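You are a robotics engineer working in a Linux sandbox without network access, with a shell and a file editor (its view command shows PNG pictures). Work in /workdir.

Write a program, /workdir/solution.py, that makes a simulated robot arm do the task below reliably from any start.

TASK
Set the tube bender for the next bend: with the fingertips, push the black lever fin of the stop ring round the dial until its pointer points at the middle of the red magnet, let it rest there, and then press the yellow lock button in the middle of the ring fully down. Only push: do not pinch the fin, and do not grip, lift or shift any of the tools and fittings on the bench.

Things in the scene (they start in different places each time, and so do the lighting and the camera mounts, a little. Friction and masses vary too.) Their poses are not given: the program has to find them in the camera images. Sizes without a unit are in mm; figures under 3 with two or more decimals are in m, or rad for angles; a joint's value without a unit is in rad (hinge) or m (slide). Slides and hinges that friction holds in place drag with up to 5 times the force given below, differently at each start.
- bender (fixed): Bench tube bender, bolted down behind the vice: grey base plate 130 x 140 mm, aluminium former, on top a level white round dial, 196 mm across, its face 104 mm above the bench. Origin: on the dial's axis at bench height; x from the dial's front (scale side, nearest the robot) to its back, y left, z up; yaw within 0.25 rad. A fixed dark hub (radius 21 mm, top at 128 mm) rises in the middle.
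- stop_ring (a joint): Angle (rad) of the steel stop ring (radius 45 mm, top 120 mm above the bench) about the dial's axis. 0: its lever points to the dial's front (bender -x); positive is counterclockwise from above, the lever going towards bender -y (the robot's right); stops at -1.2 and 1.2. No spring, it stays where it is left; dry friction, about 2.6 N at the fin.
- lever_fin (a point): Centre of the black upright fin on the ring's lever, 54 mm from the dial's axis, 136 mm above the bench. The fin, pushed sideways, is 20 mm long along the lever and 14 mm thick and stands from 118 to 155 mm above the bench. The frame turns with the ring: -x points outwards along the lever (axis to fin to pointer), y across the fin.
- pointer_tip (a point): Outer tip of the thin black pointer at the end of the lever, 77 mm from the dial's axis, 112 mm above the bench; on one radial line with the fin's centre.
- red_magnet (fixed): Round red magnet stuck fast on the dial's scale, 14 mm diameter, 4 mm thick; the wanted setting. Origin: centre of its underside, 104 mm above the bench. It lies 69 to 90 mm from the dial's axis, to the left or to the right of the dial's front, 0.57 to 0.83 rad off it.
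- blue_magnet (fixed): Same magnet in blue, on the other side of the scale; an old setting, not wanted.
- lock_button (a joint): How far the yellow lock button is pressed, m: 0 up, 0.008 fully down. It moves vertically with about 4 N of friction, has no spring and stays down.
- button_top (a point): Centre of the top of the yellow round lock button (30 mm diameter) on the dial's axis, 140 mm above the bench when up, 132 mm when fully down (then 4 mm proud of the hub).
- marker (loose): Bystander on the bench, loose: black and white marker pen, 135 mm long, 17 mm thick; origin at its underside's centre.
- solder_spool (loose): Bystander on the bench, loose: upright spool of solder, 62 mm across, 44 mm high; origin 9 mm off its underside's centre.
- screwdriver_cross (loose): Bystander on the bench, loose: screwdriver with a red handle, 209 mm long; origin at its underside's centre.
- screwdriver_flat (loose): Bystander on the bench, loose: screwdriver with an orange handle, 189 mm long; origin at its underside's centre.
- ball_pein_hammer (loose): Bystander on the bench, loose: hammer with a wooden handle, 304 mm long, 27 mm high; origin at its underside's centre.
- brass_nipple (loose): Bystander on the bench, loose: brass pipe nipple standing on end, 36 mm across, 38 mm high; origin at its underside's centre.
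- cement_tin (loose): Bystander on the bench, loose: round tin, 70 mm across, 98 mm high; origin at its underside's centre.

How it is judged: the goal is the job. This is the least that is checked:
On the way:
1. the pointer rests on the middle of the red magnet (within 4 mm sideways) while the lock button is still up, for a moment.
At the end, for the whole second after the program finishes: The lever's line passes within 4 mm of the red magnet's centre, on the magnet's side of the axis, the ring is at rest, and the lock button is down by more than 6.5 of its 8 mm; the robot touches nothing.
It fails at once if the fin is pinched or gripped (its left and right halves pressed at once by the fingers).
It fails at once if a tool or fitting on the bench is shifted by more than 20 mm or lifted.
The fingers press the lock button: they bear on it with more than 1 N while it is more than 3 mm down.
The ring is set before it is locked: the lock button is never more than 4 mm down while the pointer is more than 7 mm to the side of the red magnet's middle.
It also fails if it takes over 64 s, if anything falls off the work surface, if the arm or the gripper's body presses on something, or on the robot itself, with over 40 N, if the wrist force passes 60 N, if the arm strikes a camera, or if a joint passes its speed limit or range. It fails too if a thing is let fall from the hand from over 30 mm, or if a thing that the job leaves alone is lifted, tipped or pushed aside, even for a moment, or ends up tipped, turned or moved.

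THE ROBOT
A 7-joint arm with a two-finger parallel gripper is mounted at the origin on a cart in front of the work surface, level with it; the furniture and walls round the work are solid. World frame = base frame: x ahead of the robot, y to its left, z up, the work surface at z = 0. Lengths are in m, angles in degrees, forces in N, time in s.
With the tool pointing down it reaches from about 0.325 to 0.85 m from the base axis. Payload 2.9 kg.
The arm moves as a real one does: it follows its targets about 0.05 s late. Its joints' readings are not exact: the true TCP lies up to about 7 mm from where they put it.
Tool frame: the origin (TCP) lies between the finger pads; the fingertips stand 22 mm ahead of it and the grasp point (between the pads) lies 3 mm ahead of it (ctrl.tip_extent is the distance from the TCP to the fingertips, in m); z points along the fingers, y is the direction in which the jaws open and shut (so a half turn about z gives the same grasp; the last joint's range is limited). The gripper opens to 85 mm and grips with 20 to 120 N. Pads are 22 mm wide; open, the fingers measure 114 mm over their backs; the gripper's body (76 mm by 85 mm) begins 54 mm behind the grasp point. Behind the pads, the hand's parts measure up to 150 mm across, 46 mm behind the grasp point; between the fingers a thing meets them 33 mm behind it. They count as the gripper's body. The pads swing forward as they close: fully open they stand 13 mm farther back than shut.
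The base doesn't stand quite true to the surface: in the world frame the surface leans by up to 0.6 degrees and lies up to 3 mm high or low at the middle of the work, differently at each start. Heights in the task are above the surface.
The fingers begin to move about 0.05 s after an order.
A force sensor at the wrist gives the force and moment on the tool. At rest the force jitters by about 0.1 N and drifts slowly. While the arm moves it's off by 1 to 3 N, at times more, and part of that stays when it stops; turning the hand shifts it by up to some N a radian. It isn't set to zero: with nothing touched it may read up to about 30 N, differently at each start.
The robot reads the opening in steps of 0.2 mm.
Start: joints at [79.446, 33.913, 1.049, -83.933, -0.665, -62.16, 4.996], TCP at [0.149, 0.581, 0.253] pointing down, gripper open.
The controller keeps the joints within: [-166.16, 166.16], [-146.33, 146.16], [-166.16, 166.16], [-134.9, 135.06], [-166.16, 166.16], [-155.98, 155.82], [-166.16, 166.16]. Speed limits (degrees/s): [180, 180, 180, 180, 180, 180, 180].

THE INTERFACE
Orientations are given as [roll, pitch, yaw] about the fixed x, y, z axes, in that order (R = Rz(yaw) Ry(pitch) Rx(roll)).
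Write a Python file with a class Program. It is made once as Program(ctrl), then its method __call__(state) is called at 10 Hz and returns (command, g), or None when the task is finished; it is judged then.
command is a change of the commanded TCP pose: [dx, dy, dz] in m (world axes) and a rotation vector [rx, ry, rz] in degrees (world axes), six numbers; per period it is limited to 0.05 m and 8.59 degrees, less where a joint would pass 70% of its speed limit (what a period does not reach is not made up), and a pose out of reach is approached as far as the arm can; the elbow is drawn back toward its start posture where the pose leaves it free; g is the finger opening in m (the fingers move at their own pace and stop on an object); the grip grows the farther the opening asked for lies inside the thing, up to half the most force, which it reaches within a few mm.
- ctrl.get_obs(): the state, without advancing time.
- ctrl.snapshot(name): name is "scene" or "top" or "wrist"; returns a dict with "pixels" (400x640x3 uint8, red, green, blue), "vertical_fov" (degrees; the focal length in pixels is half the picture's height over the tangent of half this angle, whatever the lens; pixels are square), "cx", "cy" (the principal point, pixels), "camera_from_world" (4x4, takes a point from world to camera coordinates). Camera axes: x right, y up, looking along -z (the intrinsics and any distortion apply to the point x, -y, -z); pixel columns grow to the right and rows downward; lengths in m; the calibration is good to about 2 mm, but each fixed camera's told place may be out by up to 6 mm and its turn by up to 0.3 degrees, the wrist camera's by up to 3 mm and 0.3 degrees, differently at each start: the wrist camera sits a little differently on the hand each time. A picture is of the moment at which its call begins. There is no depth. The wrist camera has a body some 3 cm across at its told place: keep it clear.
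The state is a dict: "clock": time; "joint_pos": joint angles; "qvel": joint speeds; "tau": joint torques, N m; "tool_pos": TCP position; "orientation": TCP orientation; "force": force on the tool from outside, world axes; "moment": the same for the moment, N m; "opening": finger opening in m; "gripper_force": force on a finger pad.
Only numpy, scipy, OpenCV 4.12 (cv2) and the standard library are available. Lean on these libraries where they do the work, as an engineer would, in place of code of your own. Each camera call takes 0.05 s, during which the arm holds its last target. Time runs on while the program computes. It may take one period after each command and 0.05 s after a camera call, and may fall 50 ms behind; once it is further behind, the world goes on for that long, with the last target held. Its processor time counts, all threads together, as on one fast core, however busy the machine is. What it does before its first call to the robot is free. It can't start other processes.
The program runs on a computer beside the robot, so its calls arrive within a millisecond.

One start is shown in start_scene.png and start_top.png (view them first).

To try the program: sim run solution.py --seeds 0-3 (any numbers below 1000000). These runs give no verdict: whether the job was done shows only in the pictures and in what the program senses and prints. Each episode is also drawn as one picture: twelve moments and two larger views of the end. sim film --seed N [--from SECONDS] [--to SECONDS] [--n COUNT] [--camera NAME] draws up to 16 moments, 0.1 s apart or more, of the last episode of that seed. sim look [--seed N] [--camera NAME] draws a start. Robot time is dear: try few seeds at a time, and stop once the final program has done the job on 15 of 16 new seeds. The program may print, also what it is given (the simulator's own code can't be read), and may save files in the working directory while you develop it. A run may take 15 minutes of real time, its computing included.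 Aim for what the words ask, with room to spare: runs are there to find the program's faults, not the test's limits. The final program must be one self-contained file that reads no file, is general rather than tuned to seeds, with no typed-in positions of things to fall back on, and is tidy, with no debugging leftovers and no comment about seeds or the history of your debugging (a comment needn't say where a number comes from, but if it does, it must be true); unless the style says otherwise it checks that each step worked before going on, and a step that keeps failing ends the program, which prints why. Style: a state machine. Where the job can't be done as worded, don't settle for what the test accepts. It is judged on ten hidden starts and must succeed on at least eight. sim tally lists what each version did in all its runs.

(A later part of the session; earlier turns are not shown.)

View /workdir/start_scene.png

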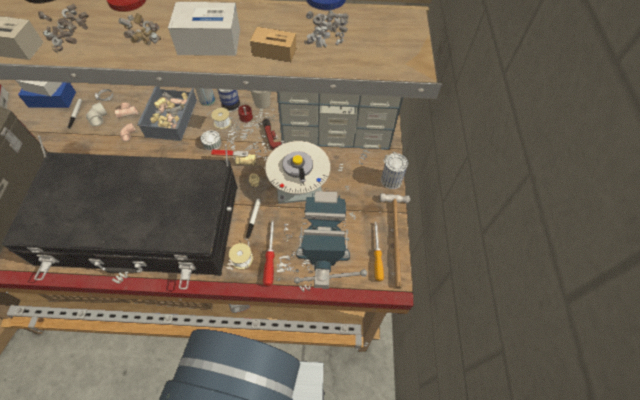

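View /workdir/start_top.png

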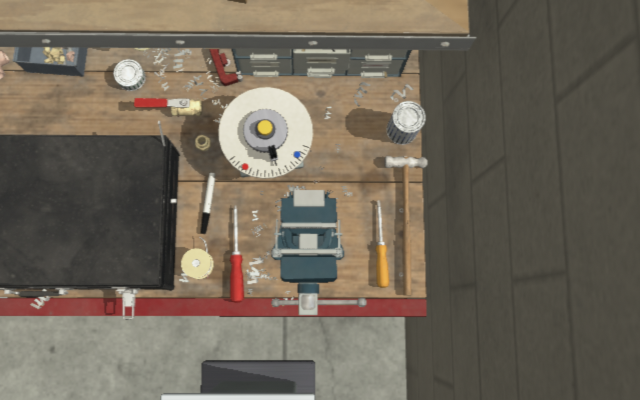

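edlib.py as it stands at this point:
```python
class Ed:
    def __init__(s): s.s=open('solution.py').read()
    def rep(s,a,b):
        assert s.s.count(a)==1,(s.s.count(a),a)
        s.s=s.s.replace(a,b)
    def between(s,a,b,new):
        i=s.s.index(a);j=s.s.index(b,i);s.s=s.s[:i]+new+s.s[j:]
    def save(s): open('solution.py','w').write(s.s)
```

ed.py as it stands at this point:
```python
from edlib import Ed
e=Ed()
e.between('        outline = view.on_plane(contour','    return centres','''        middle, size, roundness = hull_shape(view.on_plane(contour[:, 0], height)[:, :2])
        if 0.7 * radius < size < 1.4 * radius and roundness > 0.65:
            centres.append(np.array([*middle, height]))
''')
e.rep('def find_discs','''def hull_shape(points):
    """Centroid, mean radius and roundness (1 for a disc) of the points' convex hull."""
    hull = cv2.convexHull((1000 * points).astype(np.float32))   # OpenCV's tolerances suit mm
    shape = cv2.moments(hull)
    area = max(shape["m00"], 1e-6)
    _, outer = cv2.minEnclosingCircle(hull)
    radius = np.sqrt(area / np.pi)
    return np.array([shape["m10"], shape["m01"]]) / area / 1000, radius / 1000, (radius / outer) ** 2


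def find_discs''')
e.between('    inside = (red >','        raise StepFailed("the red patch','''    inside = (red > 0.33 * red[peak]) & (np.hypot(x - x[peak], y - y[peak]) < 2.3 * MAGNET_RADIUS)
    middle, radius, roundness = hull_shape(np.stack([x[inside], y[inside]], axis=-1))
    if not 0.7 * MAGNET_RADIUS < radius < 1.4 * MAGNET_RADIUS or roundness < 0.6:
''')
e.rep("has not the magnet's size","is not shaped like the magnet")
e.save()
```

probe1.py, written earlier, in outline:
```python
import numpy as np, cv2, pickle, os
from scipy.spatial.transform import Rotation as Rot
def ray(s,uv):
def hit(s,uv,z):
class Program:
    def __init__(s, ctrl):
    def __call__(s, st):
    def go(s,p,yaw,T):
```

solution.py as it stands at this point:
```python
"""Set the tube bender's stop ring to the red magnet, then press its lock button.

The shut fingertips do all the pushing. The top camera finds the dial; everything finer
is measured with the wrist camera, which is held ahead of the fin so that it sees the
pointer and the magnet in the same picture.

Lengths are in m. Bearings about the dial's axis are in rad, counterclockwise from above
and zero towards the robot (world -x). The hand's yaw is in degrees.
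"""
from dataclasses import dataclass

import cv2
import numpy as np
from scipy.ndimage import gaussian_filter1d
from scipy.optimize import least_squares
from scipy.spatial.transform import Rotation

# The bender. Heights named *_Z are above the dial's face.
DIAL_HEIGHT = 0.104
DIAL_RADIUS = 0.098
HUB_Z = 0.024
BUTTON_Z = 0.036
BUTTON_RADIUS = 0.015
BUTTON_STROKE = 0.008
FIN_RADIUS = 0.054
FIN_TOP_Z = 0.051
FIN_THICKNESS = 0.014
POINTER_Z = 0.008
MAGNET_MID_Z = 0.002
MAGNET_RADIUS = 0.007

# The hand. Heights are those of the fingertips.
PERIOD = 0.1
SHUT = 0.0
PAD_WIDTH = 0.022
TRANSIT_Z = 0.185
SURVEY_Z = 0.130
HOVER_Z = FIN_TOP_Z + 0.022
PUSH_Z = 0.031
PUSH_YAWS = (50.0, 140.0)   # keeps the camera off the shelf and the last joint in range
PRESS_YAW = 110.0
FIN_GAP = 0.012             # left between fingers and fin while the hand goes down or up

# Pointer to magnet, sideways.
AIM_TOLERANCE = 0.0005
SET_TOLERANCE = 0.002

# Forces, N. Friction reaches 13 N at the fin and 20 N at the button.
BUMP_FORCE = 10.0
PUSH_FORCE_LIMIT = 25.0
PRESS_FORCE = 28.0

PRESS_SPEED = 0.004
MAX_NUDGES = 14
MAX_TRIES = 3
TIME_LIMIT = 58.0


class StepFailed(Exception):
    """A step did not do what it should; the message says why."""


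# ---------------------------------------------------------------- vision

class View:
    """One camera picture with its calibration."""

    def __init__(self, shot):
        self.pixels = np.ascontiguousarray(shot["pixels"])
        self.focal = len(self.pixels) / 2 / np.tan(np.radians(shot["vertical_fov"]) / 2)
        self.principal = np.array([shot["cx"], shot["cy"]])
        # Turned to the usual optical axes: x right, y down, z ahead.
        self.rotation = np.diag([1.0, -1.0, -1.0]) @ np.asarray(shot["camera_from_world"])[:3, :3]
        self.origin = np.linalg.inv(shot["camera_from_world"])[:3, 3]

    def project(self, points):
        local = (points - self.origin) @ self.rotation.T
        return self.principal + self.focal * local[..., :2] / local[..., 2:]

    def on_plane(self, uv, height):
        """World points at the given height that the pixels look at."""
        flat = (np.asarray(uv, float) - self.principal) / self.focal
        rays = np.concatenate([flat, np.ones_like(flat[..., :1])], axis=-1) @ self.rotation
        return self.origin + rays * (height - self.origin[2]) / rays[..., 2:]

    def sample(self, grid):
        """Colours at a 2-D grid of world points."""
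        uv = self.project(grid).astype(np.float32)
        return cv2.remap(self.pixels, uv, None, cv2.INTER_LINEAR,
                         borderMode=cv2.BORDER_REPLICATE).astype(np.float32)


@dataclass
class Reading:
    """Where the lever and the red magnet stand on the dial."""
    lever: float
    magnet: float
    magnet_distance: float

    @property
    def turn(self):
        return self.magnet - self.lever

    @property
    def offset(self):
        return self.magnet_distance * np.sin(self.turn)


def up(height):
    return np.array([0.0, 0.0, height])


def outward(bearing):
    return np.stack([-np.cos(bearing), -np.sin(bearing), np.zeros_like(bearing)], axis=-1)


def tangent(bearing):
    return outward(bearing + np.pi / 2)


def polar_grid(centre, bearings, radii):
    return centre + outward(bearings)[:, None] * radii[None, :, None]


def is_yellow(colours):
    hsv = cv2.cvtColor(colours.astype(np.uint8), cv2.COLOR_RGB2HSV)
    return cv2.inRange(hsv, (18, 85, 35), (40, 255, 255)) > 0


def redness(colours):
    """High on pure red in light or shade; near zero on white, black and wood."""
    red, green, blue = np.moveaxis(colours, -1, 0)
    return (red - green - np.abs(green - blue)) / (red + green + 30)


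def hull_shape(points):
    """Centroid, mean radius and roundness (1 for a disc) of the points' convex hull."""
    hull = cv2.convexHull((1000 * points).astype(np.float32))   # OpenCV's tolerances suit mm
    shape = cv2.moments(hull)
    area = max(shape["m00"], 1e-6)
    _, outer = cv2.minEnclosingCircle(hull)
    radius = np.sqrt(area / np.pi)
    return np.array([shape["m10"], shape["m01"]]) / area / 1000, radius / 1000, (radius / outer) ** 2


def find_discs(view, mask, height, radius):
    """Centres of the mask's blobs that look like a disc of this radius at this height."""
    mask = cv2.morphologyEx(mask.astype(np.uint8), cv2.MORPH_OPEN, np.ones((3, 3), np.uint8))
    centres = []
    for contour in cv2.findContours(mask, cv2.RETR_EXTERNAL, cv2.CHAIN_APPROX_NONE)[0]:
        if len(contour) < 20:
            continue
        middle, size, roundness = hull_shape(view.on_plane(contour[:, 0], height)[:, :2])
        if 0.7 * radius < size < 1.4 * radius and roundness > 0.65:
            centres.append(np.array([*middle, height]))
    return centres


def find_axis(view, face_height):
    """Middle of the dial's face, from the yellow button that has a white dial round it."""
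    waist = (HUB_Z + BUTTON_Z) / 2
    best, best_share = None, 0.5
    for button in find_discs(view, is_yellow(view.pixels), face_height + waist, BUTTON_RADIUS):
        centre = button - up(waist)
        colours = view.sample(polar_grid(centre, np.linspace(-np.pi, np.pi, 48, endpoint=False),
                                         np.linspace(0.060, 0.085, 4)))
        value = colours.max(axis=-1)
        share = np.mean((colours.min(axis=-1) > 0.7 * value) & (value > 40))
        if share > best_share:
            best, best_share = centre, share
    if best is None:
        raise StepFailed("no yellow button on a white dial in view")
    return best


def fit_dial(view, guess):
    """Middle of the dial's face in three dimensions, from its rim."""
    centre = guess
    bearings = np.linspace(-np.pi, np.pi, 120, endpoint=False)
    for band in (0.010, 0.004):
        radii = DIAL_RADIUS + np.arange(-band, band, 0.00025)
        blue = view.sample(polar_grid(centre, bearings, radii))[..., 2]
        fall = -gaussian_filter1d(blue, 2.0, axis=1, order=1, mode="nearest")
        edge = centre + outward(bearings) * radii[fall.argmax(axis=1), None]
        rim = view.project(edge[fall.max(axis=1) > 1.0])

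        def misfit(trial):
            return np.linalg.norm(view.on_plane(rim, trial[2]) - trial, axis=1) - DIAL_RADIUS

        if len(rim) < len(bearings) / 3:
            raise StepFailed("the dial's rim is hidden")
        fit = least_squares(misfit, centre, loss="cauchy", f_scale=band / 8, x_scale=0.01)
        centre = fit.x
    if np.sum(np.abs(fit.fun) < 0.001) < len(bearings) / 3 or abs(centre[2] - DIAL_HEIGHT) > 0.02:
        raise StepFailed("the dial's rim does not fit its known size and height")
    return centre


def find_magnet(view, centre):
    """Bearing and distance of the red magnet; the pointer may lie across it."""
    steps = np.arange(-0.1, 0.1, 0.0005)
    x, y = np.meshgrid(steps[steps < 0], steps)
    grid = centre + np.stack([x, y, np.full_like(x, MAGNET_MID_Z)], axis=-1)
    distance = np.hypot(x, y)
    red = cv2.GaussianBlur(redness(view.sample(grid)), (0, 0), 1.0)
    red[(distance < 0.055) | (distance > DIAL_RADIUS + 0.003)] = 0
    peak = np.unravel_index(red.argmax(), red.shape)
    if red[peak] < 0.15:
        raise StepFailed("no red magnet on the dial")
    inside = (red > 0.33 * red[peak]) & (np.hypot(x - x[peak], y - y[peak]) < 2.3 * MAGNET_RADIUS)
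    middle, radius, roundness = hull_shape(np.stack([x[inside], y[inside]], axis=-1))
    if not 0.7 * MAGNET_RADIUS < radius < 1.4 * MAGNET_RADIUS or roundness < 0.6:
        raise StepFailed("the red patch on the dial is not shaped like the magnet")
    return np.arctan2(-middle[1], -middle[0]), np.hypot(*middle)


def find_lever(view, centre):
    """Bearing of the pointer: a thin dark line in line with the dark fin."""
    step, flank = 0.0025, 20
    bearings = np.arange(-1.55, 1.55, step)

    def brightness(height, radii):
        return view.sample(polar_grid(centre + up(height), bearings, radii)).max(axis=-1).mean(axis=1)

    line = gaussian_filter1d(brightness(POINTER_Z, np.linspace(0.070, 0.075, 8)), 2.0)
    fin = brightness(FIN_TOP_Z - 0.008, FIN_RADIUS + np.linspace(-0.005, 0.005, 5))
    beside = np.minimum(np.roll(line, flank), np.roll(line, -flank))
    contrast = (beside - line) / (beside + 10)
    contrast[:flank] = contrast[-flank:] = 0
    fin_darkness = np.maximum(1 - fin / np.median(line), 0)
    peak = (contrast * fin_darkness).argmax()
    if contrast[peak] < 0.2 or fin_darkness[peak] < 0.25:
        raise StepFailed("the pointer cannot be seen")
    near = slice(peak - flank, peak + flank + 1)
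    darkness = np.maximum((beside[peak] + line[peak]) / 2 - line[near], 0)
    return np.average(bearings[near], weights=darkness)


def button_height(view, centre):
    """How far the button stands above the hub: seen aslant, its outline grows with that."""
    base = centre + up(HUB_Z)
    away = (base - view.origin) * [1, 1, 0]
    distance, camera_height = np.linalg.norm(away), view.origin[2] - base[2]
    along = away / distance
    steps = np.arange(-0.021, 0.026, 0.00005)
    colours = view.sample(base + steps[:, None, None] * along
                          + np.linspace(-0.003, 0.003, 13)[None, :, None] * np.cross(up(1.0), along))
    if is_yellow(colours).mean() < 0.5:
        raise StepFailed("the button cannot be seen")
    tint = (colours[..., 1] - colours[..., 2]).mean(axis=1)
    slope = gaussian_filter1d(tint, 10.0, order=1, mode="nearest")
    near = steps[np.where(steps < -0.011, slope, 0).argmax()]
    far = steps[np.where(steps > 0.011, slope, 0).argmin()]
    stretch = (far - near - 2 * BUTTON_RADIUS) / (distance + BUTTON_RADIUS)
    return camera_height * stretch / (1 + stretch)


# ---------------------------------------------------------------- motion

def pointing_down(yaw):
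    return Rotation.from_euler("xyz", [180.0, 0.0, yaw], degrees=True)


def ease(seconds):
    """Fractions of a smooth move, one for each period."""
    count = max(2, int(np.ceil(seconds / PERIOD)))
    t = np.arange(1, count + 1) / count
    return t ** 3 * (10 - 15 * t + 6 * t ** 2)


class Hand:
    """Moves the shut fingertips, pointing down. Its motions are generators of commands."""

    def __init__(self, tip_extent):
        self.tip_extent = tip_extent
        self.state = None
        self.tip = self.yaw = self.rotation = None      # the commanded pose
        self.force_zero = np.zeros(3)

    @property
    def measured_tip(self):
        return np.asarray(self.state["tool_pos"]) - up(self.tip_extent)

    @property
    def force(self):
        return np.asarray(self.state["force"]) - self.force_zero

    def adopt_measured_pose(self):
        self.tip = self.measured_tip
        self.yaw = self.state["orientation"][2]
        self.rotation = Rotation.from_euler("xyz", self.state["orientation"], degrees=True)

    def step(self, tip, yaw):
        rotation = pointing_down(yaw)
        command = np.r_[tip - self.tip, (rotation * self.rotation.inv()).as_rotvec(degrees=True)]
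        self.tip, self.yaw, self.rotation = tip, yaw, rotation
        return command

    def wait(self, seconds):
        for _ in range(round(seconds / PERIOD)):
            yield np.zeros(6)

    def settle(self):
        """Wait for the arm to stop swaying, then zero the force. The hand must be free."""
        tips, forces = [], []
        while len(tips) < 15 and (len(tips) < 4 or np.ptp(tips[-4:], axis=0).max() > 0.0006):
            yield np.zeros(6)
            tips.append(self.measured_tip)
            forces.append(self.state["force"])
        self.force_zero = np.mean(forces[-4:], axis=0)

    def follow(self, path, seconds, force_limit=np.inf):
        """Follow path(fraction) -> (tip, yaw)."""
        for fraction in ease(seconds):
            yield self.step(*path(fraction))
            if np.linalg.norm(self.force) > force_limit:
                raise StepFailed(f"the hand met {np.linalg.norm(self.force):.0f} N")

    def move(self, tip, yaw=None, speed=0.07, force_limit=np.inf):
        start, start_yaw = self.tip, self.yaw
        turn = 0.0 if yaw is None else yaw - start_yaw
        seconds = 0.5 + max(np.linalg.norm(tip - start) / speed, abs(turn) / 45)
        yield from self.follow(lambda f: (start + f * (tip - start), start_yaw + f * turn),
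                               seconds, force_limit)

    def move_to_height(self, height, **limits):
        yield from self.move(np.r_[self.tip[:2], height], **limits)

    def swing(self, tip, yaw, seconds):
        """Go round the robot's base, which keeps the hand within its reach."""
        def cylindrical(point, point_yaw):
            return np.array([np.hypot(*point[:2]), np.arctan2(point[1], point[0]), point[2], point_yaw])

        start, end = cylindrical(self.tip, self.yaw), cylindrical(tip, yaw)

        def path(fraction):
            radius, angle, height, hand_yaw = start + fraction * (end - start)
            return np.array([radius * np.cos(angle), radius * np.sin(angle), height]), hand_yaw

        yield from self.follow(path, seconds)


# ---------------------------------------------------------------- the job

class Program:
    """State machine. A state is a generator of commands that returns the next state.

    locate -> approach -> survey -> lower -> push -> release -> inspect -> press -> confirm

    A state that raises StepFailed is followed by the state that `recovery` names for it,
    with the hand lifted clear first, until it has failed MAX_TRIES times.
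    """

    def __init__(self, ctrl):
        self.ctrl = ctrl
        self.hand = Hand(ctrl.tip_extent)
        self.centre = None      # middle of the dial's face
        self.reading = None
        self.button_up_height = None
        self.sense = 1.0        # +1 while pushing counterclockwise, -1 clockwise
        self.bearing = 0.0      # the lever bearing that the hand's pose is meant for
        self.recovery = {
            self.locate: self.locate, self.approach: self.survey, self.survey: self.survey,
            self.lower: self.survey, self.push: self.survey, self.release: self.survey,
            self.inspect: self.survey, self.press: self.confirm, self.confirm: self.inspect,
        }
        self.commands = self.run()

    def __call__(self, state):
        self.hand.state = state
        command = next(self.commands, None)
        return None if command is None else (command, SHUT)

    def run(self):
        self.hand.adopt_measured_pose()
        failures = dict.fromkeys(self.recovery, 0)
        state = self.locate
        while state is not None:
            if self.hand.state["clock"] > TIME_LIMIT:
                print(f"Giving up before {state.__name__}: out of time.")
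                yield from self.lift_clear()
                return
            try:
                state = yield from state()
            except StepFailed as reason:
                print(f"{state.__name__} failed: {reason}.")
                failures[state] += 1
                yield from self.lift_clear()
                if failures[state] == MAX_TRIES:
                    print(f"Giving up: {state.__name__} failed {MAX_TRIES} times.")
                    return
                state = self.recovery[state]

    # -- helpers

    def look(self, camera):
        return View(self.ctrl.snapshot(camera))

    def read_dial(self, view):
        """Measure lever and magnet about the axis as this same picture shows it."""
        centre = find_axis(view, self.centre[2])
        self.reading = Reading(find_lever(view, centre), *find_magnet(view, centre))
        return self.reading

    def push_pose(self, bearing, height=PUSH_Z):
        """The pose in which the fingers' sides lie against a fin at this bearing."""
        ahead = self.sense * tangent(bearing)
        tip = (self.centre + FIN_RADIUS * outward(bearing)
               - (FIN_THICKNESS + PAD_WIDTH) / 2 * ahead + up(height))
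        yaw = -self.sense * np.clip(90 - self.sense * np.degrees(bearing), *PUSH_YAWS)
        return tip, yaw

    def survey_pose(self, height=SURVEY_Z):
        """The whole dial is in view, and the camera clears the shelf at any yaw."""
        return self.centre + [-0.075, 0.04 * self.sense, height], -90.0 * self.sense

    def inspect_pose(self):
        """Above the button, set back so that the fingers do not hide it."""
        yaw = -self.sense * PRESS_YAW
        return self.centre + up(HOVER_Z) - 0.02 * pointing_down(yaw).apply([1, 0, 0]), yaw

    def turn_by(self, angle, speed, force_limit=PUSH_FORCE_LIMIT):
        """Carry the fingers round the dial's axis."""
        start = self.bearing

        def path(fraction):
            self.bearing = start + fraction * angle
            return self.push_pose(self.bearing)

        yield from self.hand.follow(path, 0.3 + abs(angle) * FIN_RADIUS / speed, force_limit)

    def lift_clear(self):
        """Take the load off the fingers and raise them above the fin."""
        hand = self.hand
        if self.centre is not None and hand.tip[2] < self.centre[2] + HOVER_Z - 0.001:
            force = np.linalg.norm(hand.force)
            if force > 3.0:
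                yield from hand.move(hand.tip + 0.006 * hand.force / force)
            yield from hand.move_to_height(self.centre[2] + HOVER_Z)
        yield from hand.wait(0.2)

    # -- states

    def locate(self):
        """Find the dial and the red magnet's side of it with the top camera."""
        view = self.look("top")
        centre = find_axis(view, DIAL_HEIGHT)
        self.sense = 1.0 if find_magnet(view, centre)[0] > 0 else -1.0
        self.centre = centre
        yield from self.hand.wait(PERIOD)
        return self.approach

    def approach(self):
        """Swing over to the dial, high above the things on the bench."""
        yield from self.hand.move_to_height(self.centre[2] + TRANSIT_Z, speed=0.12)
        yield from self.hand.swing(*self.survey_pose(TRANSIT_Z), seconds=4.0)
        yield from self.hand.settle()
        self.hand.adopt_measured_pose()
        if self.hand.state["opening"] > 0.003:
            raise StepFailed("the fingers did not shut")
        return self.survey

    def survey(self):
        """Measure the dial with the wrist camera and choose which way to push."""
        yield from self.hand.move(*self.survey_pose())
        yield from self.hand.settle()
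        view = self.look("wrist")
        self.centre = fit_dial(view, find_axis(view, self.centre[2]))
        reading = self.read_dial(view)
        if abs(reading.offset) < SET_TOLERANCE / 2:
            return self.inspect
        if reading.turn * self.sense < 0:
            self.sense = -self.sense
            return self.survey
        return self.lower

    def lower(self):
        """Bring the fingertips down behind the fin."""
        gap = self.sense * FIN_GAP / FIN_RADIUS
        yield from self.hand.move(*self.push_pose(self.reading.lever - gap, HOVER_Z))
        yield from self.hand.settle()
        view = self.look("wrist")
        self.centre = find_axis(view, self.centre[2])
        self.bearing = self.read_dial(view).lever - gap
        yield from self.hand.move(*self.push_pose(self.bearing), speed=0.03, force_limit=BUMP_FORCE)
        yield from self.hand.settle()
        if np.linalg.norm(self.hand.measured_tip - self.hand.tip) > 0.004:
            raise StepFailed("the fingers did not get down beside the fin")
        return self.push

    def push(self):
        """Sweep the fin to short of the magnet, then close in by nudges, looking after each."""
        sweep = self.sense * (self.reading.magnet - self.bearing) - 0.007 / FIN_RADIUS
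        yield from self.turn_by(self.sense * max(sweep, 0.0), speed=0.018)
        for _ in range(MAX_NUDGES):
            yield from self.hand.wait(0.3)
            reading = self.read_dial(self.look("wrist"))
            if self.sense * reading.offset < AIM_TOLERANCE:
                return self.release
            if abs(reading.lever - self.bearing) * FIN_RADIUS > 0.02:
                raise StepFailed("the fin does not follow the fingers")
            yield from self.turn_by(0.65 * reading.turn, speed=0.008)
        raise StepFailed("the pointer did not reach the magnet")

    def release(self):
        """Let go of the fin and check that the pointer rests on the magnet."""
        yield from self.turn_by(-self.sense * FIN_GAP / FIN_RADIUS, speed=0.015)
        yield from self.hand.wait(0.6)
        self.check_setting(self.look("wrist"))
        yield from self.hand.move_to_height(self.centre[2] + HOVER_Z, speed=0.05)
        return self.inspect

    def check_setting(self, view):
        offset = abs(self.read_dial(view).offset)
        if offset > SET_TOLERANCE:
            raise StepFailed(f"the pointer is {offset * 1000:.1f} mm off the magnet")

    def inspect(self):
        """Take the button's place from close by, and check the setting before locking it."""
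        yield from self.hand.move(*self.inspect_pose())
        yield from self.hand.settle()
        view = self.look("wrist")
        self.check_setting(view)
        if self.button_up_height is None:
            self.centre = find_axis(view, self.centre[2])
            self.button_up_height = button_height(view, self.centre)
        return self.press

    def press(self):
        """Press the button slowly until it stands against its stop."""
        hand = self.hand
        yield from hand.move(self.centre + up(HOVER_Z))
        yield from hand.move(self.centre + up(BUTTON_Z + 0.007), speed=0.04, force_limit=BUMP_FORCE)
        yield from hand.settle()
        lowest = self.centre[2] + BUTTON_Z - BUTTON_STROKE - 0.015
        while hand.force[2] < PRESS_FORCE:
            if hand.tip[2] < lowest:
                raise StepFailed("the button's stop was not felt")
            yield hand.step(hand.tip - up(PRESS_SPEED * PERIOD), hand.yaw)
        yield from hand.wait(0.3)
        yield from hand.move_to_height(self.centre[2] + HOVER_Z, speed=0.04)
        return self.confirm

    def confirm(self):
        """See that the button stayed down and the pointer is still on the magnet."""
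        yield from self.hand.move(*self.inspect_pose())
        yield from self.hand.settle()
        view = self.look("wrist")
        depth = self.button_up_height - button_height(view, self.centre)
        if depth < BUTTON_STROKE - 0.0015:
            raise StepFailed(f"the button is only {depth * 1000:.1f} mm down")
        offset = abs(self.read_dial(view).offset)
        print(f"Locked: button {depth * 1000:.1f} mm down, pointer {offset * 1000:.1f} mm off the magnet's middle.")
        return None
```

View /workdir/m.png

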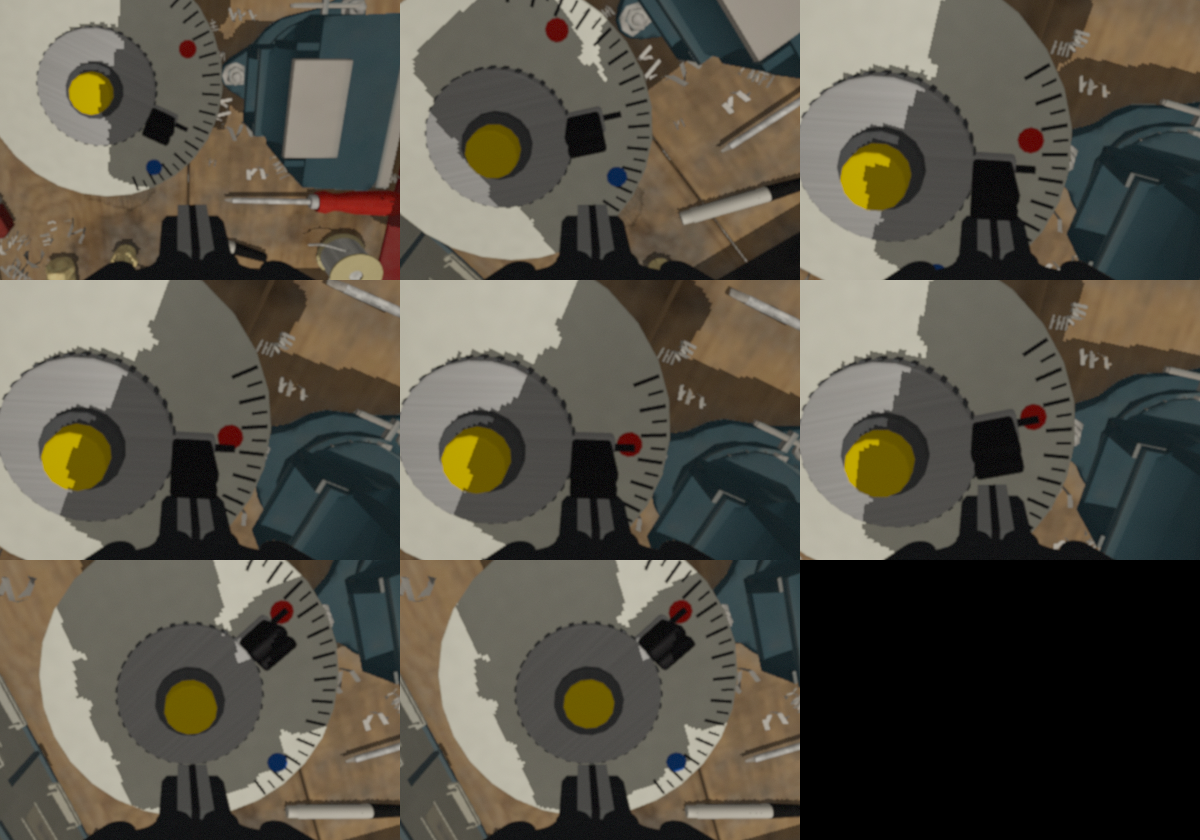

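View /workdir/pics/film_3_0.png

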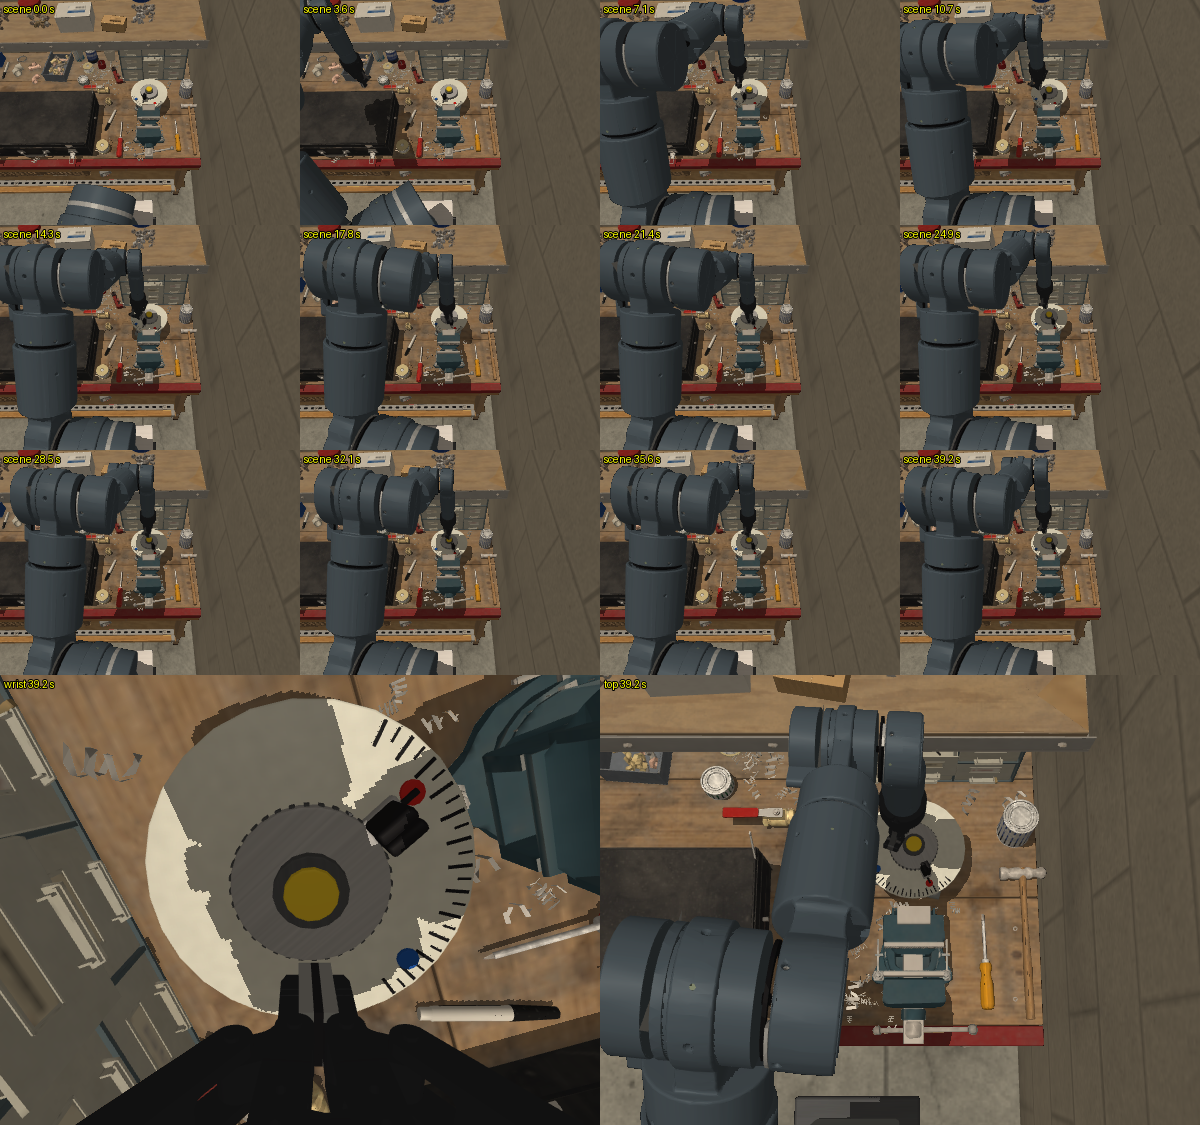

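```bash
cd /workdir; cat > ed.py <<'E'
from edlib import Ed
e=Ed()
e.between('    slope = gaussian_filter1d(tint','    return camera_height','''    # Half the level of the button's shaded part, in case a shadow's edge lies across it.
    inside = steps[tint > 0.5 * np.percentile(tint[np.abs(steps) < 0.011], 10)]
    stretch = (np.ptp(inside) - 2 * BUTTON_RADIUS) / (distance + BUTTON_RADIUS)
''')
e.rep("PUSH_FORCE_LIMIT = 25.0","PUSH_FORCE_LIMIT = 35.0")
e.rep("""PRESS_SPEED = 0.004
MAX_NUDGES = 14
MAX_TRIES = 3
TIME_LIMIT = 58.0""","""PRESS_SPEED = 0.006
NUDGE_GAIN = 0.7
LEAST_NUDGE = 0.00035
MAX_NUDGES = 14
MAX_TRIES = 3
LAST_START = 56.0           # s; a state begun later might not end in time""")
e.rep("> TIME_LIMIT","> LAST_START")
e.rep('''    locate -> approach -> survey -> lower -> push -> release -> inspect -> press -> confirm

    A state''','''    locate -> approach -> survey -> lower -> push -> release -> inspect -> press -> confirm

    If the pointer has come to rest off the magnet, release leads back to lower, by way of
    turn_round when the fin must be pushed from its other side.

    A state''')
e.between('        self.recovery = {','        self.commands','''        self.pushes = 0
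        self.recovery = {
            self.locate: self.locate, self.approach: self.approach, self.survey: self.survey,
            self.turn_round: self.survey, self.lower: self.survey, self.push: self.survey,
            self.release: self.survey, self.inspect: self.inspect, self.press: self.confirm,
            self.confirm: self.press,
        }
''')
e.between('    def inspect_pose','    def turn_by','''    def inspect_pose(self):
        """Above the button, set back so that the fingers do not hide it."""
        return self.centre + [0.0, 0.02 * self.sense, HOVER_Z], -PRESS_YAW * self.sense

    def state_for(self, reading):
        """What to do next, with the hand clear of the fin and this reading just taken."""
        if abs(reading.offset) < SET_TOLERANCE:
            return self.inspect
        if self.pushes == MAX_TRIES:
            raise StepFailed(f"the pointer is {abs(reading.offset) * 1000:.1f} mm off the magnet "
                             f"after {self.pushes} pushes")
        return self.lower if self.sense * reading.turn > 0 else self.turn_round

''')
e.between('            force = np.linalg.norm(hand.force)','            yield from hand.move_to_height(self.centre[2] + HOVER_Z)','''            sideways = hand.force * [1, 1, 0]
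            if np.linalg.norm(sideways) > BUMP_FORCE:
                yield from hand.move(hand.tip + 0.006 * sideways / np.linalg.norm(sideways))
''')
e.rep('''seconds=4.0)
        yield from self.hand.settle()
''','''seconds=4.0)
        yield from self.hand.wait(0.8)
        yield from self.hand.settle()
''')
i=e.s.index('        reading = self.read_dial(view)\n        if abs(reading.offset) < SET_TOLERANCE / 2')
e.s=e.s[:i]+'''        return self.state_for(self.read_dial(view))

    def turn_round(self):
        """Turn the hand about, well away from the shelf, to push the other way."""
        yield from self.hand.move(*self.survey_pose(), speed=0.1)
        self.sense = -self.sense
        yield from self.hand.move(*self.survey_pose())
        return self.lower

    def lower(self):
        """Bring the fingertips down behind the fin."""
        hand = self.hand
        gap = self.sense * FIN_GAP / FIN_RADIUS
        yield from hand.move(*self.push_pose(self.reading.lever - gap, HOVER_Z))
        yield from hand.settle()
        view = self.look("wrist")
        self.centre = find_axis(view, self.centre[2])
        self.bearing = self.read_dial(view).lever - gap
        yield from hand.move(*self.push_pose(self.bearing), speed=0.035, force_limit=BUMP_FORCE)
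        yield from hand.wait(0.2)
        if np.linalg.norm(hand.measured_tip - hand.tip) > 0.007:
            raise StepFailed("the fingers did not get down beside the fin")
        return self.push

    def push(self):
        """Sweep the fin to short of the magnet, then close in by nudges, looking after each."""
        hand = self.hand
        self.pushes += 1
        sweep = self.sense * (self.reading.magnet - self.bearing) - 0.007 / FIN_RADIUS
        yield from self.turn_by(self.sense * max(sweep, 0.0), speed=0.018)
        for _ in range(MAX_NUDGES):
            yield from hand.wait(0.4)
            reading = self.read_dial(self.look("wrist"))
            if self.sense * reading.offset < AIM_TOLERANCE:
                return self.release
            if abs(reading.lever - self.bearing) * FIN_RADIUS > 0.02:
                raise StepFailed("the fin does not follow the fingers")
            # The joints stick and then catch up, so what the arm still owes counts as pushed.
            owed = max(self.sense * tangent(self.bearing) @ (hand.tip - hand.measured_tip), 0.0)
            nudge = max(NUDGE_GAIN * (abs(reading.turn) * FIN_RADIUS - owed), LEAST_NUDGE)
            yield from self.turn_by(self.sense * nudge / FIN_RADIUS, speed=0.008)
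        raise StepFailed("the pointer did not reach the magnet")

    def release(self):
        """Let go of the fin, rise, and see where the pointer rests."""
        yield from self.turn_by(-self.sense * FIN_GAP / FIN_RADIUS, speed=0.02)
        yield from self.hand.move_to_height(self.centre[2] + HOVER_Z, speed=0.05)
        yield from self.hand.wait(0.4)
        return self.state_for(self.read_dial(self.look("wrist")))

    def inspect(self):
        """Take the button's place and height from close by."""
        yield from self.hand.move(*self.inspect_pose())
        yield from self.hand.settle()
        view = self.look("wrist")
        self.centre = find_axis(view, self.centre[2])
        self.button_up_height = button_height(view, self.centre)
        return self.press

    def press(self):
        """Press the button slowly until it stands against its stop."""
        hand = self.hand
        yield from hand.move(self.centre + up(BUTTON_Z + 0.008), speed=0.04, force_limit=BUMP_FORCE)
        yield from hand.settle()
        lowest = self.centre[2] + BUTTON_Z - BUTTON_STROKE - 0.015
        while hand.force[2] < PRESS_FORCE:
            if hand.tip[2] < lowest:
                raise StepFailed("the button's stop was not felt")
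            yield hand.step(hand.tip - up(PRESS_SPEED * PERIOD), hand.yaw)
        yield from hand.move_to_height(self.centre[2] + HOVER_Z, speed=0.05)
        return self.confirm

    def confirm(self):
        """See that the button has gone down by its stroke and stayed there."""
        yield from self.hand.move(*self.inspect_pose())
        yield from self.hand.settle()
        depth = self.button_up_height - button_height(self.look("wrist"), self.centre)
        if depth < BUTTON_STROKE - 0.0015:
            raise StepFailed(f"the button is only {depth * 1000:.1f} mm down")
        print(f"Done: pointer set {abs(self.reading.offset) * 1000:.1f} mm from the magnet's middle, "
              f"button seen {depth * 1000:.1f} mm down.")
        return None
'''
e.save()
E
python3 ed.py; cat solution.py devtail.py > dev.py; sim run dev.py --seeds 11,14,19,27 || sim run dev.py --seeds 1-4
```

```text
seed 11: ran (37.6 s)
  peaks (forces smoothed over 0.04 s; joint_speed as a share of its limit): {'wrist_N': 33.07, 'joint_speed': 0.3}
  printed:
    8.4 survey lever -0.331 mag -0.944 r 87.8 off -50.45 lag 17.9 F 0.1
    10.5 lower lever -0.333 mag -0.946 r 88.0 off -50.71 lag 18.0 F 0.0
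    15.4 push lever -0.764 mag -0.953 r 88.6 off -16.60 lag -2.9 F 13.2
    17.1 push lever -0.916 mag -0.953 r 88.7 off -3.32 lag -1.2 F 8.0
    18.1 push lever -0.927 mag -0.953 r 88.6 off -2.29 lag -1.7 F 8.9
    18.9 push lever -0.928 mag -0.953 r 88.6 off -2.24 lag -2.0 F 9.4
    19.8 push lever -0.932 mag -0.953 r 88.6 off -1.89 lag -2.2 F 9.8
    20.6 push lever -0.937 mag -0.953 r 88.6 off -1.45 lag -2.3 F 10.0
    21.4 push lever -0.947 mag -0.953 r 88.6 off -0.52 lag -2.0 F 10.0
    22.3 push lever -0.959 mag -0.953 r 88.6 off 0.50 lag -1.8 F 9.7
    25.1 release lever -0.959 mag -0.952 r 88.1 off 0.58 lag 10.2 F 1.0
    Done: pointer set 0.6 mm from the magnet's middle, button seen 7.4 mm down.
    centre [ 0.6629 -0.1155  0.0943] up 0.007299047279167484 cpu 0.026
seed 14: ran (38.05 s)
  peaks (forces smoothed over 0.04 s; joint_speed as a share of its limit): {'wrist_N': 34.08, 'joint_speed': 0.28}
  printed:
    8.6 survey lever 0.279 mag -0.537 r 79.1 off -57.58 lag -15.1 F 0.2
    11.1 lower lever 0.278 mag -0.537 r 79.3 off -57.73 lag -15.0 F 0.1
    16.6 push lever -0.374 mag -0.537 r 79.9 off -12.96 lag -1.8 F 13.1
    18.1 push lever -0.465 mag -0.538 r 79.9 off -5.82 lag -2.4 F 12.0
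    19.1 push lever -0.508 mag -0.544 r 80.2 off -2.84 lag -1.6 F 11.2
    19.9 push lever -0.512 mag -0.544 r 80.1 off -2.57 lag -2.0 F 11.3
    20.8 push lever -0.518 mag -0.546 r 80.1 off -2.26 lag -2.1 F 11.5
    21.6 push lever -0.524 mag -0.547 r 80.1 off -1.80 lag -2.1 F 11.6
    22.4 push lever -0.539 mag -0.543 r 80.0 off -0.31 lag -1.7 F 10.7
    25.2 release lever -0.538 mag -0.538 r 79.5 off -0.02 lag 10.3 F 0.3
    Done: pointer set 0.0 mm from the magnet's middle, button seen 7.5 mm down.
    centre [ 0.6796 -0.1368  0.0976] up 0.008649015406161208 cpu 0.029
seed 19: ran (36.45 s)
  peaks (forces smoothed over 0.04 s; joint_speed as a share of its limit): {'wrist_N': 36.52, 'joint_speed': 0.24}
  printed:
    8.9 survey lever -0.160 mag 0.472 r 80.6 off 47.55 lag -8.6 F 0.0
    11.7 lower lever -0.156 mag 0.472 r 80.6 off 47.36 lag -8.4 F 0.2
    16.6 push lever 0.343 mag 0.479 r 80.4 off 10.91 lag 0.0 F 9.3
    18.0 push lever 0.431 mag 0.478 r 80.3 off 3.80 lag 0.7 F 8.8
    18.9 push lever 0.461 mag 0.481 r 80.4 off 1.61 lag 1.1 F 9.1
    19.8 push lever 0.473 mag 0.480 r 80.6 off 0.55 lag 1.4 F 9.9
    20.6 push lever 0.482 mag 0.479 r 80.5 off -0.30 lag 1.5 F 10.5
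    23.4 release lever 0.483 mag 0.478 r 80.5 off -0.44 lag 13.6 F 0.3
    Done: pointer set 0.4 mm from the magnet's middle, button seen 6.7 mm down.
    centre [ 0.6609 -0.1104  0.0986] up 0.005961356701759708 cpu 0.024
seed 27: ran (36.45 s)
  peaks (forces smoothed over 0.04 s; joint_speed as a share of its limit): {'wrist_N': 35.12, 'joint_speed': 0.28}
  printed:
    8.9 survey lever 0.092 mag 0.522 r 79.1 off 32.95 lag 5.0 F 0.3
    11.8 lower lever 0.094 mag 0.523 r 78.9 off 32.88 lag 5.1 F 0.1
    16.1 push lever 0.354 mag 0.524 r 79.1 off 13.38 lag -2.1 F 7.7
    17.6 push lever 0.429 mag 0.523 r 79.1 off 7.44 lag -3.3 F 9.2
    18.6 push lever 0.493 mag 0.528 r 79.1 off 2.80 lag -1.3 F 7.1
    19.5 push lever 0.513 mag 0.527 r 79.3 off 1.11 lag -1.1 F 7.0
    20.4 push lever 0.521 mag 0.526 r 79.3 off 0.41 lag -1.0 F 7.6
    23.1 release lever 0.518 mag 0.524 r 78.9 off 0.47 lag 10.9 F 0.9
    Done: pointer set 0.5 mm from the magnet's middle, button seen 7.1 mm down.
    centre [ 0.6738 -0.1419  0.0993] up 0.006965397415799334 cpu 0.021
seed 11 drawn, picture: /workdir/pics/film_7_11.png
seed 14 drawn, picture: /workdir/pics/film_7_14.png
seed 19 drawn, picture: /workdir/pics/film_7_19.png
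seed 27 drawn, picture: /workdir/pics/film_7_27.png
4 run
```

```bash
cd /workdir; cat > btn.py <<'E'
import pickle,sys,glob,numpy as np,cv2
from solution import *
np.set_printoptions(precision=1,suppress=True,linewidth=190)
def edges(view,centre):
    base = centre + up(HUB_Z);away = (base - view.origin) * [1, 1, 0]
    D,H = np.linalg.norm(away), view.origin[2] - base[2];along = away / D
    steps = np.arange(-0.021, 0.026, 0.00005)
    col = view.sample(base + steps[:, None, None] * along+ np.linspace(-0.003, 0.003, 13)[None, :, None] * np.cross(up(1.0), along))
    tint = (col[..., 1] - col[..., 2]).mean(axis=1)
    ins = steps[tint > 0.5 * np.percentile(tint[np.abs(steps) < 0.011], 10)]
    rim=fit_dial(view,centre)
    return np.array([ins[0],ins[-1],(rim-centre)@along,rim[2]-centre[2]])*1e3,D,H
tiles=[]
for f in sorted(glob.glob('logs/*'))[int(sys.argv[1]):]:
    log,shots,c=pickle.load(open(f,'rb'))
    a=[s for s in shots if s[0]=='inspect'][0];b=shots[-1]
    ea,D,H=edges(View(a[1]),c);eb,_,_=edges(View(b[1]),c)
    P=np.array([[(st['tool_pos'][2]-.022-c[2])*1e3,F[2]] for st,w,t,y,F in log if w=='press'])
    P=P[:P[:,1].argmax()+1];k=np.argmax(P[:,1]>2.5)
    g=(H-.008)**2/H/(D+.015)
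    print(f,ea,eb,f'far {(ea[1]-eb[1])*g:.1f} len {(ea[1]-ea[0]-eb[1]+eb[0])*g:.1f} | contact {P[k,0]:.1f} travel {P[k,0]-P[-1,0]:.1f} plateau {np.median(P[k:,1]):.1f}')
    for s in (a,b):
        v=View(s[1]);u=v.project(c+up(.02)+.03*outward(np.float64(find_magnet(v,c)[0]))).astype(int)
        tiles.append(cv2.resize(cv2.getRectSubPix(v.pixels,(200,160),tuple(map(float,u)))[...,::-1],None,fx=1.5,fy=1.5,interpolation=cv2.INTER_CUBIC))
while len(tiles)%4:tiles.append(tiles[0]*0)
cv2.imwrite('m.png',np.vstack([np.hstack(tiles[i:i+4]) for i in range(0,len(tiles),4)]))
E
python3 btn.py 0
```

View /workdir/m.png

```text
logs/000.pkl [-14.8  19.   -0.1  -0.6] [-14.7  15.5  -0.   -0.6] far 7.7 len 7.8 | contact 35.5 travel 8.2 plateau 10.8
logs/001.pkl [-14.2  18.8  -0.7  -0. ] [-14.5  15.4  -0.5  -0.1] far 7.4 len 6.7 | contact 37.9 travel 8.1 plateau 12.1
logs/002.pkl [-14.8  19.   -0.2   0.2] [-14.9  15.6  -0.1   0.3] far 7.3 len 7.2 | contact 37.1 travel 8.2 plateau 7.4
logs/003.pkl [-14.2  19.    0.   -0.4] [-14.6  15.4   0.3  -0.3] far 7.8 len 7.1 | contact 37.6 travel 8.2 plateau 4.2
logs/004.pkl [-14.4  18.2  -0.9  -0.4] [-14.8  14.9  -0.7  -0.4] far 7.2 len 6.3 | contact 36.5 travel 8.1 plateau 10.2
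```

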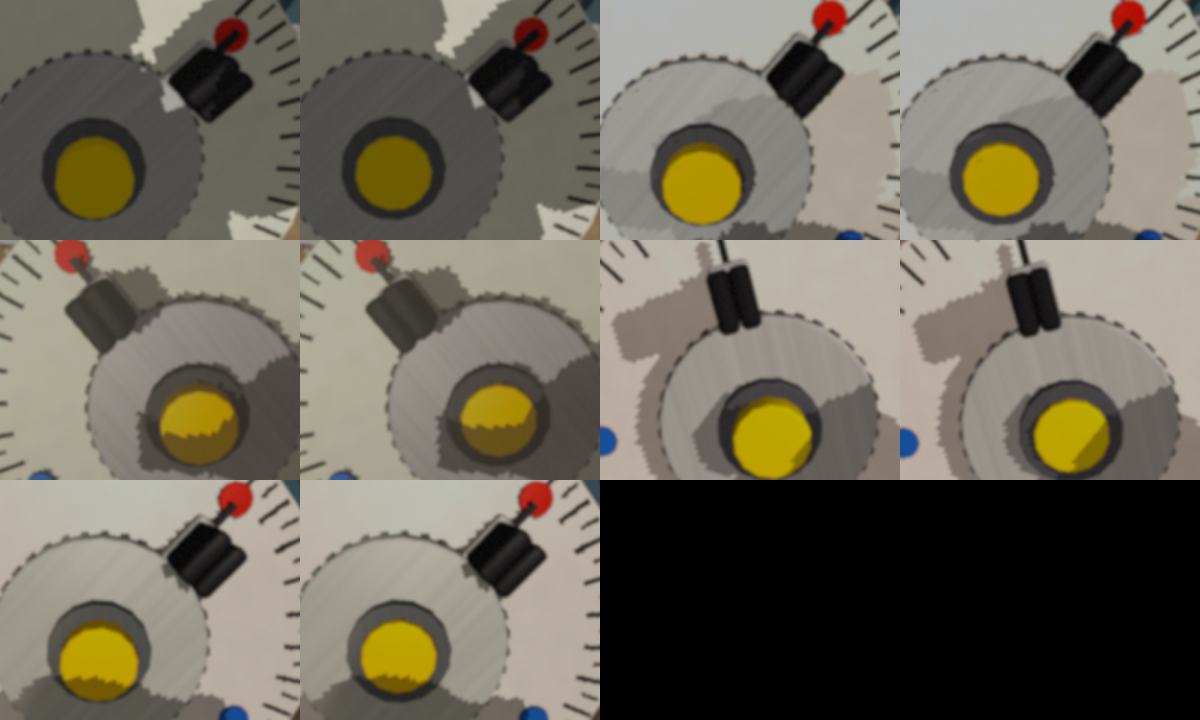

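```bash
cd /workdir; cat > ed.py <<'E'
from edlib import Ed
e=Ed()
e.between('def button_height','# ---------------------------------------------------------------- motion','''def button_height(view, centre):
    """Height of the button's top above the hub: seen aslant, its far edge shifts with that."""
    base = centre + up(HUB_Z)
    away = (base - view.origin) * [1, 1, 0]
    distance, camera_height = np.linalg.norm(away), view.origin[2] - base[2]
    along = away / distance
    steps = np.arange(0.0, 0.026, 0.00005)
    colours = view.sample(base + steps[:, None, None] * along
                          + np.linspace(-0.003, 0.003, 13)[None, :, None] * np.cross(up(1.0), along))
    if is_yellow(colours).mean() < 0.4:
        raise StepFailed("the button cannot be seen")
    tint = (colours[..., 1] - colours[..., 2]).mean(axis=1)
    # Half the level of the button's shaded part, in case a shadow's edge lies across it.
    far_edge = steps[tint > 0.5 * np.percentile(tint[steps < 0.012], 10)][-1]
    return camera_height * (far_edge - BUTTON_RADIUS) / (distance + far_edge)


''')
e.between('def find_magnet','    steps = np.arange(-0.1','''def red_patch(view, centre):
    """Points (x, y from the axis) of the red patch on the dial's front half."""
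''')
e.rep('''    middle, radius, roundness = hull_shape(np.stack([x[inside], y[inside]], axis=-1))
''','''    return np.stack([x[inside], y[inside]], axis=-1)


def find_magnet(view, centre):
    """Bearing and distance of the red magnet; the pointer may lie across it."""
    middle, radius, roundness = hull_shape(red_patch(view, centre))
''')
e.rep("find_magnet(view, centre)[0] > 0","red_patch(view, centre)[:, 1].mean() < 0")
e.save()
E
python3 ed.py
cat > tri2.py <<'E'
import pickle,numpy as np,glob,cv2
from probe1 import ray
t,w=pickle.load(open('d1.pkl','rb'))
def tri(*obs):
    A=np.zeros((3,3));B=np.zeros(3)
    for s,uv in obs:
        o,v=ray(s,uv);v/=np.linalg.norm(v);P=np.eye(3)-np.outer(v,v);A+=P;B+=P@o
    return np.linalg.solve(A,B)
for a,b in zip([(151,130),(194,127),(203,204),(164,207)],[(74,131),(156,129),(165,250),(96,253)]): print('anvil',tri((w[1][0],a),(w[2][0],b)))
E
python3 tri2.py
cat > fault.py <<'E'

_Dev=Program
class Program(_Dev):
    hit=False
    def turn_by(s,angle,speed,**k):
        if not s.hit:
            s.hit=True; angle+=s.sense*0.016/FIN_RADIUS
        yield from super().turn_by(angle,speed,**k)
E
cat solution.py devtail.py fault.py > devf.py; sim run devf.py --seeds 1,11
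```

```text
anvil [ 0.5185 -0.1218  0.1853]
anvil [ 0.5365 -0.1245  0.15  ]
anvil [ 0.5488 -0.1779  0.1842]
anvil [ 0.5222 -0.1763  0.1925]
seed 1: ran (54.1 s)
  peaks (forces smoothed over 0.04 s; joint_speed as a share of its limit): {'wrist_N': 33.5, 'joint_speed': 0.41}
  printed:
    8.8 survey lever 0.348 mag 0.985 r 84.9 off 50.55 lag 18.8 F 0.1
    11.0 lower lever 0.351 mag 0.985 r 84.9 off 50.26 lag 19.0 F 0.2
    push failed: the pointer cannot be seen.
    21.2 survey lever 1.210 mag 0.985 r 84.9 off -18.91 lag 3.2 F 0.2
    28.9 lower lever 1.213 mag 0.985 r 84.7 off -19.09 lag -3.3 F 0.2
    32.7 push lever 1.133 mag 0.991 r 84.8 off -11.98 lag -1.0 F 8.9
    34.1 push lever 1.058 mag 0.991 r 84.9 off -5.66 lag -2.1 F 7.7
    35.2 push lever 1.032 mag 0.991 r 84.7 off -3.48 lag -2.6 F 7.8
    36.0 push lever 1.015 mag 0.992 r 84.9 off -1.98 lag -2.4 F 8.3
    36.9 push lever 1.004 mag 0.991 r 84.8 off -1.10 lag -2.2 F 8.6
    37.8 push lever 0.997 mag 0.991 r 84.8 off -0.51 lag -2.2 F 8.7
    38.6 push lever 0.995 mag 0.991 r 84.9 off -0.31 lag -2.4 F 2.5
    41.4 release lever 0.993 mag 0.986 r 84.7 off -0.61 lag 9.7 F 0.4
    Done: pointer set 0.6 mm from the magnet's middle, button seen 7.9 mm down.
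    centre [ 0.6708 -0.0441  0.0968] up 0.009826722882701595 cpu 0.022
seed 11: ran (56.7 s)
  peaks (forces smoothed over 0.04 s; joint_speed as a share of its limit): {'wrist_N': 33.36, 'joint_speed': 0.4}
  printed:
    8.4 survey lever -0.331 mag -0.944 r 87.8 off -50.45 lag 17.9 F 0.1
    10.5 lower lever -0.333 mag -0.946 r 88.0 off -50.71 lag 18.0 F 0.0
    16.4 push lever -1.106 mag -0.953 r 88.6 off 13.50 lag -0.4 F 11.4
    19.1 release lever -1.116 mag -0.950 r 88.0 off 14.55 lag 12.2 F 1.0
    28.4 lower lever -1.110 mag -0.942 r 88.2 off 14.75 lag -11.8 F 0.1
    31.9 push lever -1.107 mag -0.941 r 88.4 off 14.54 lag -1.9 F 0.2
    33.5 push lever -1.039 mag -0.942 r 88.4 off 8.63 lag -4.2 F 9.2
    34.5 push lever -0.999 mag -0.941 r 88.4 off 5.16 lag -4.5 F 8.9
    35.5 push lever -0.985 mag -0.941 r 88.4 off 3.84 lag -4.5 F 9.3
    36.3 push lever -0.979 mag -0.941 r 88.4 off 3.33 lag -4.6 F 9.5
    37.1 push lever -0.973 mag -0.941 r 88.4 off 2.79 lag -4.6 F 9.4
    38.0 push lever -0.963 mag -0.941 r 88.4 off 1.98 lag -4.4 F 9.4
    38.9 push lever -0.954 mag -0.941 r 88.4 off 1.16 lag -4.3 F 9.3
    39.7 push lever -0.954 mag -0.941 r 88.4 off 1.11 lag -4.6 F 8.2
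    40.5 push lever -0.948 mag -0.941 r 88.4 off 0.59 lag -4.7 F 7.3
    41.4 push lever -0.936 mag -0.941 r 88.4 off -0.52 lag -4.3 F 6.6
    44.1 release lever -0.938 mag -0.942 r 88.1 off -0.39 lag 7.5 F 0.2
    Done: pointer set 0.4 mm from the magnet's middle, button seen 8.2 mm down.
    centre [ 0.6616 -0.1088  0.0943] up 0.009009343990195364 cpu 0.019
seed 1 drawn, picture: /workdir/pics/film_9_1.png
seed 11 drawn, picture: /workdir/pics/film_9_11.png
2 run
```

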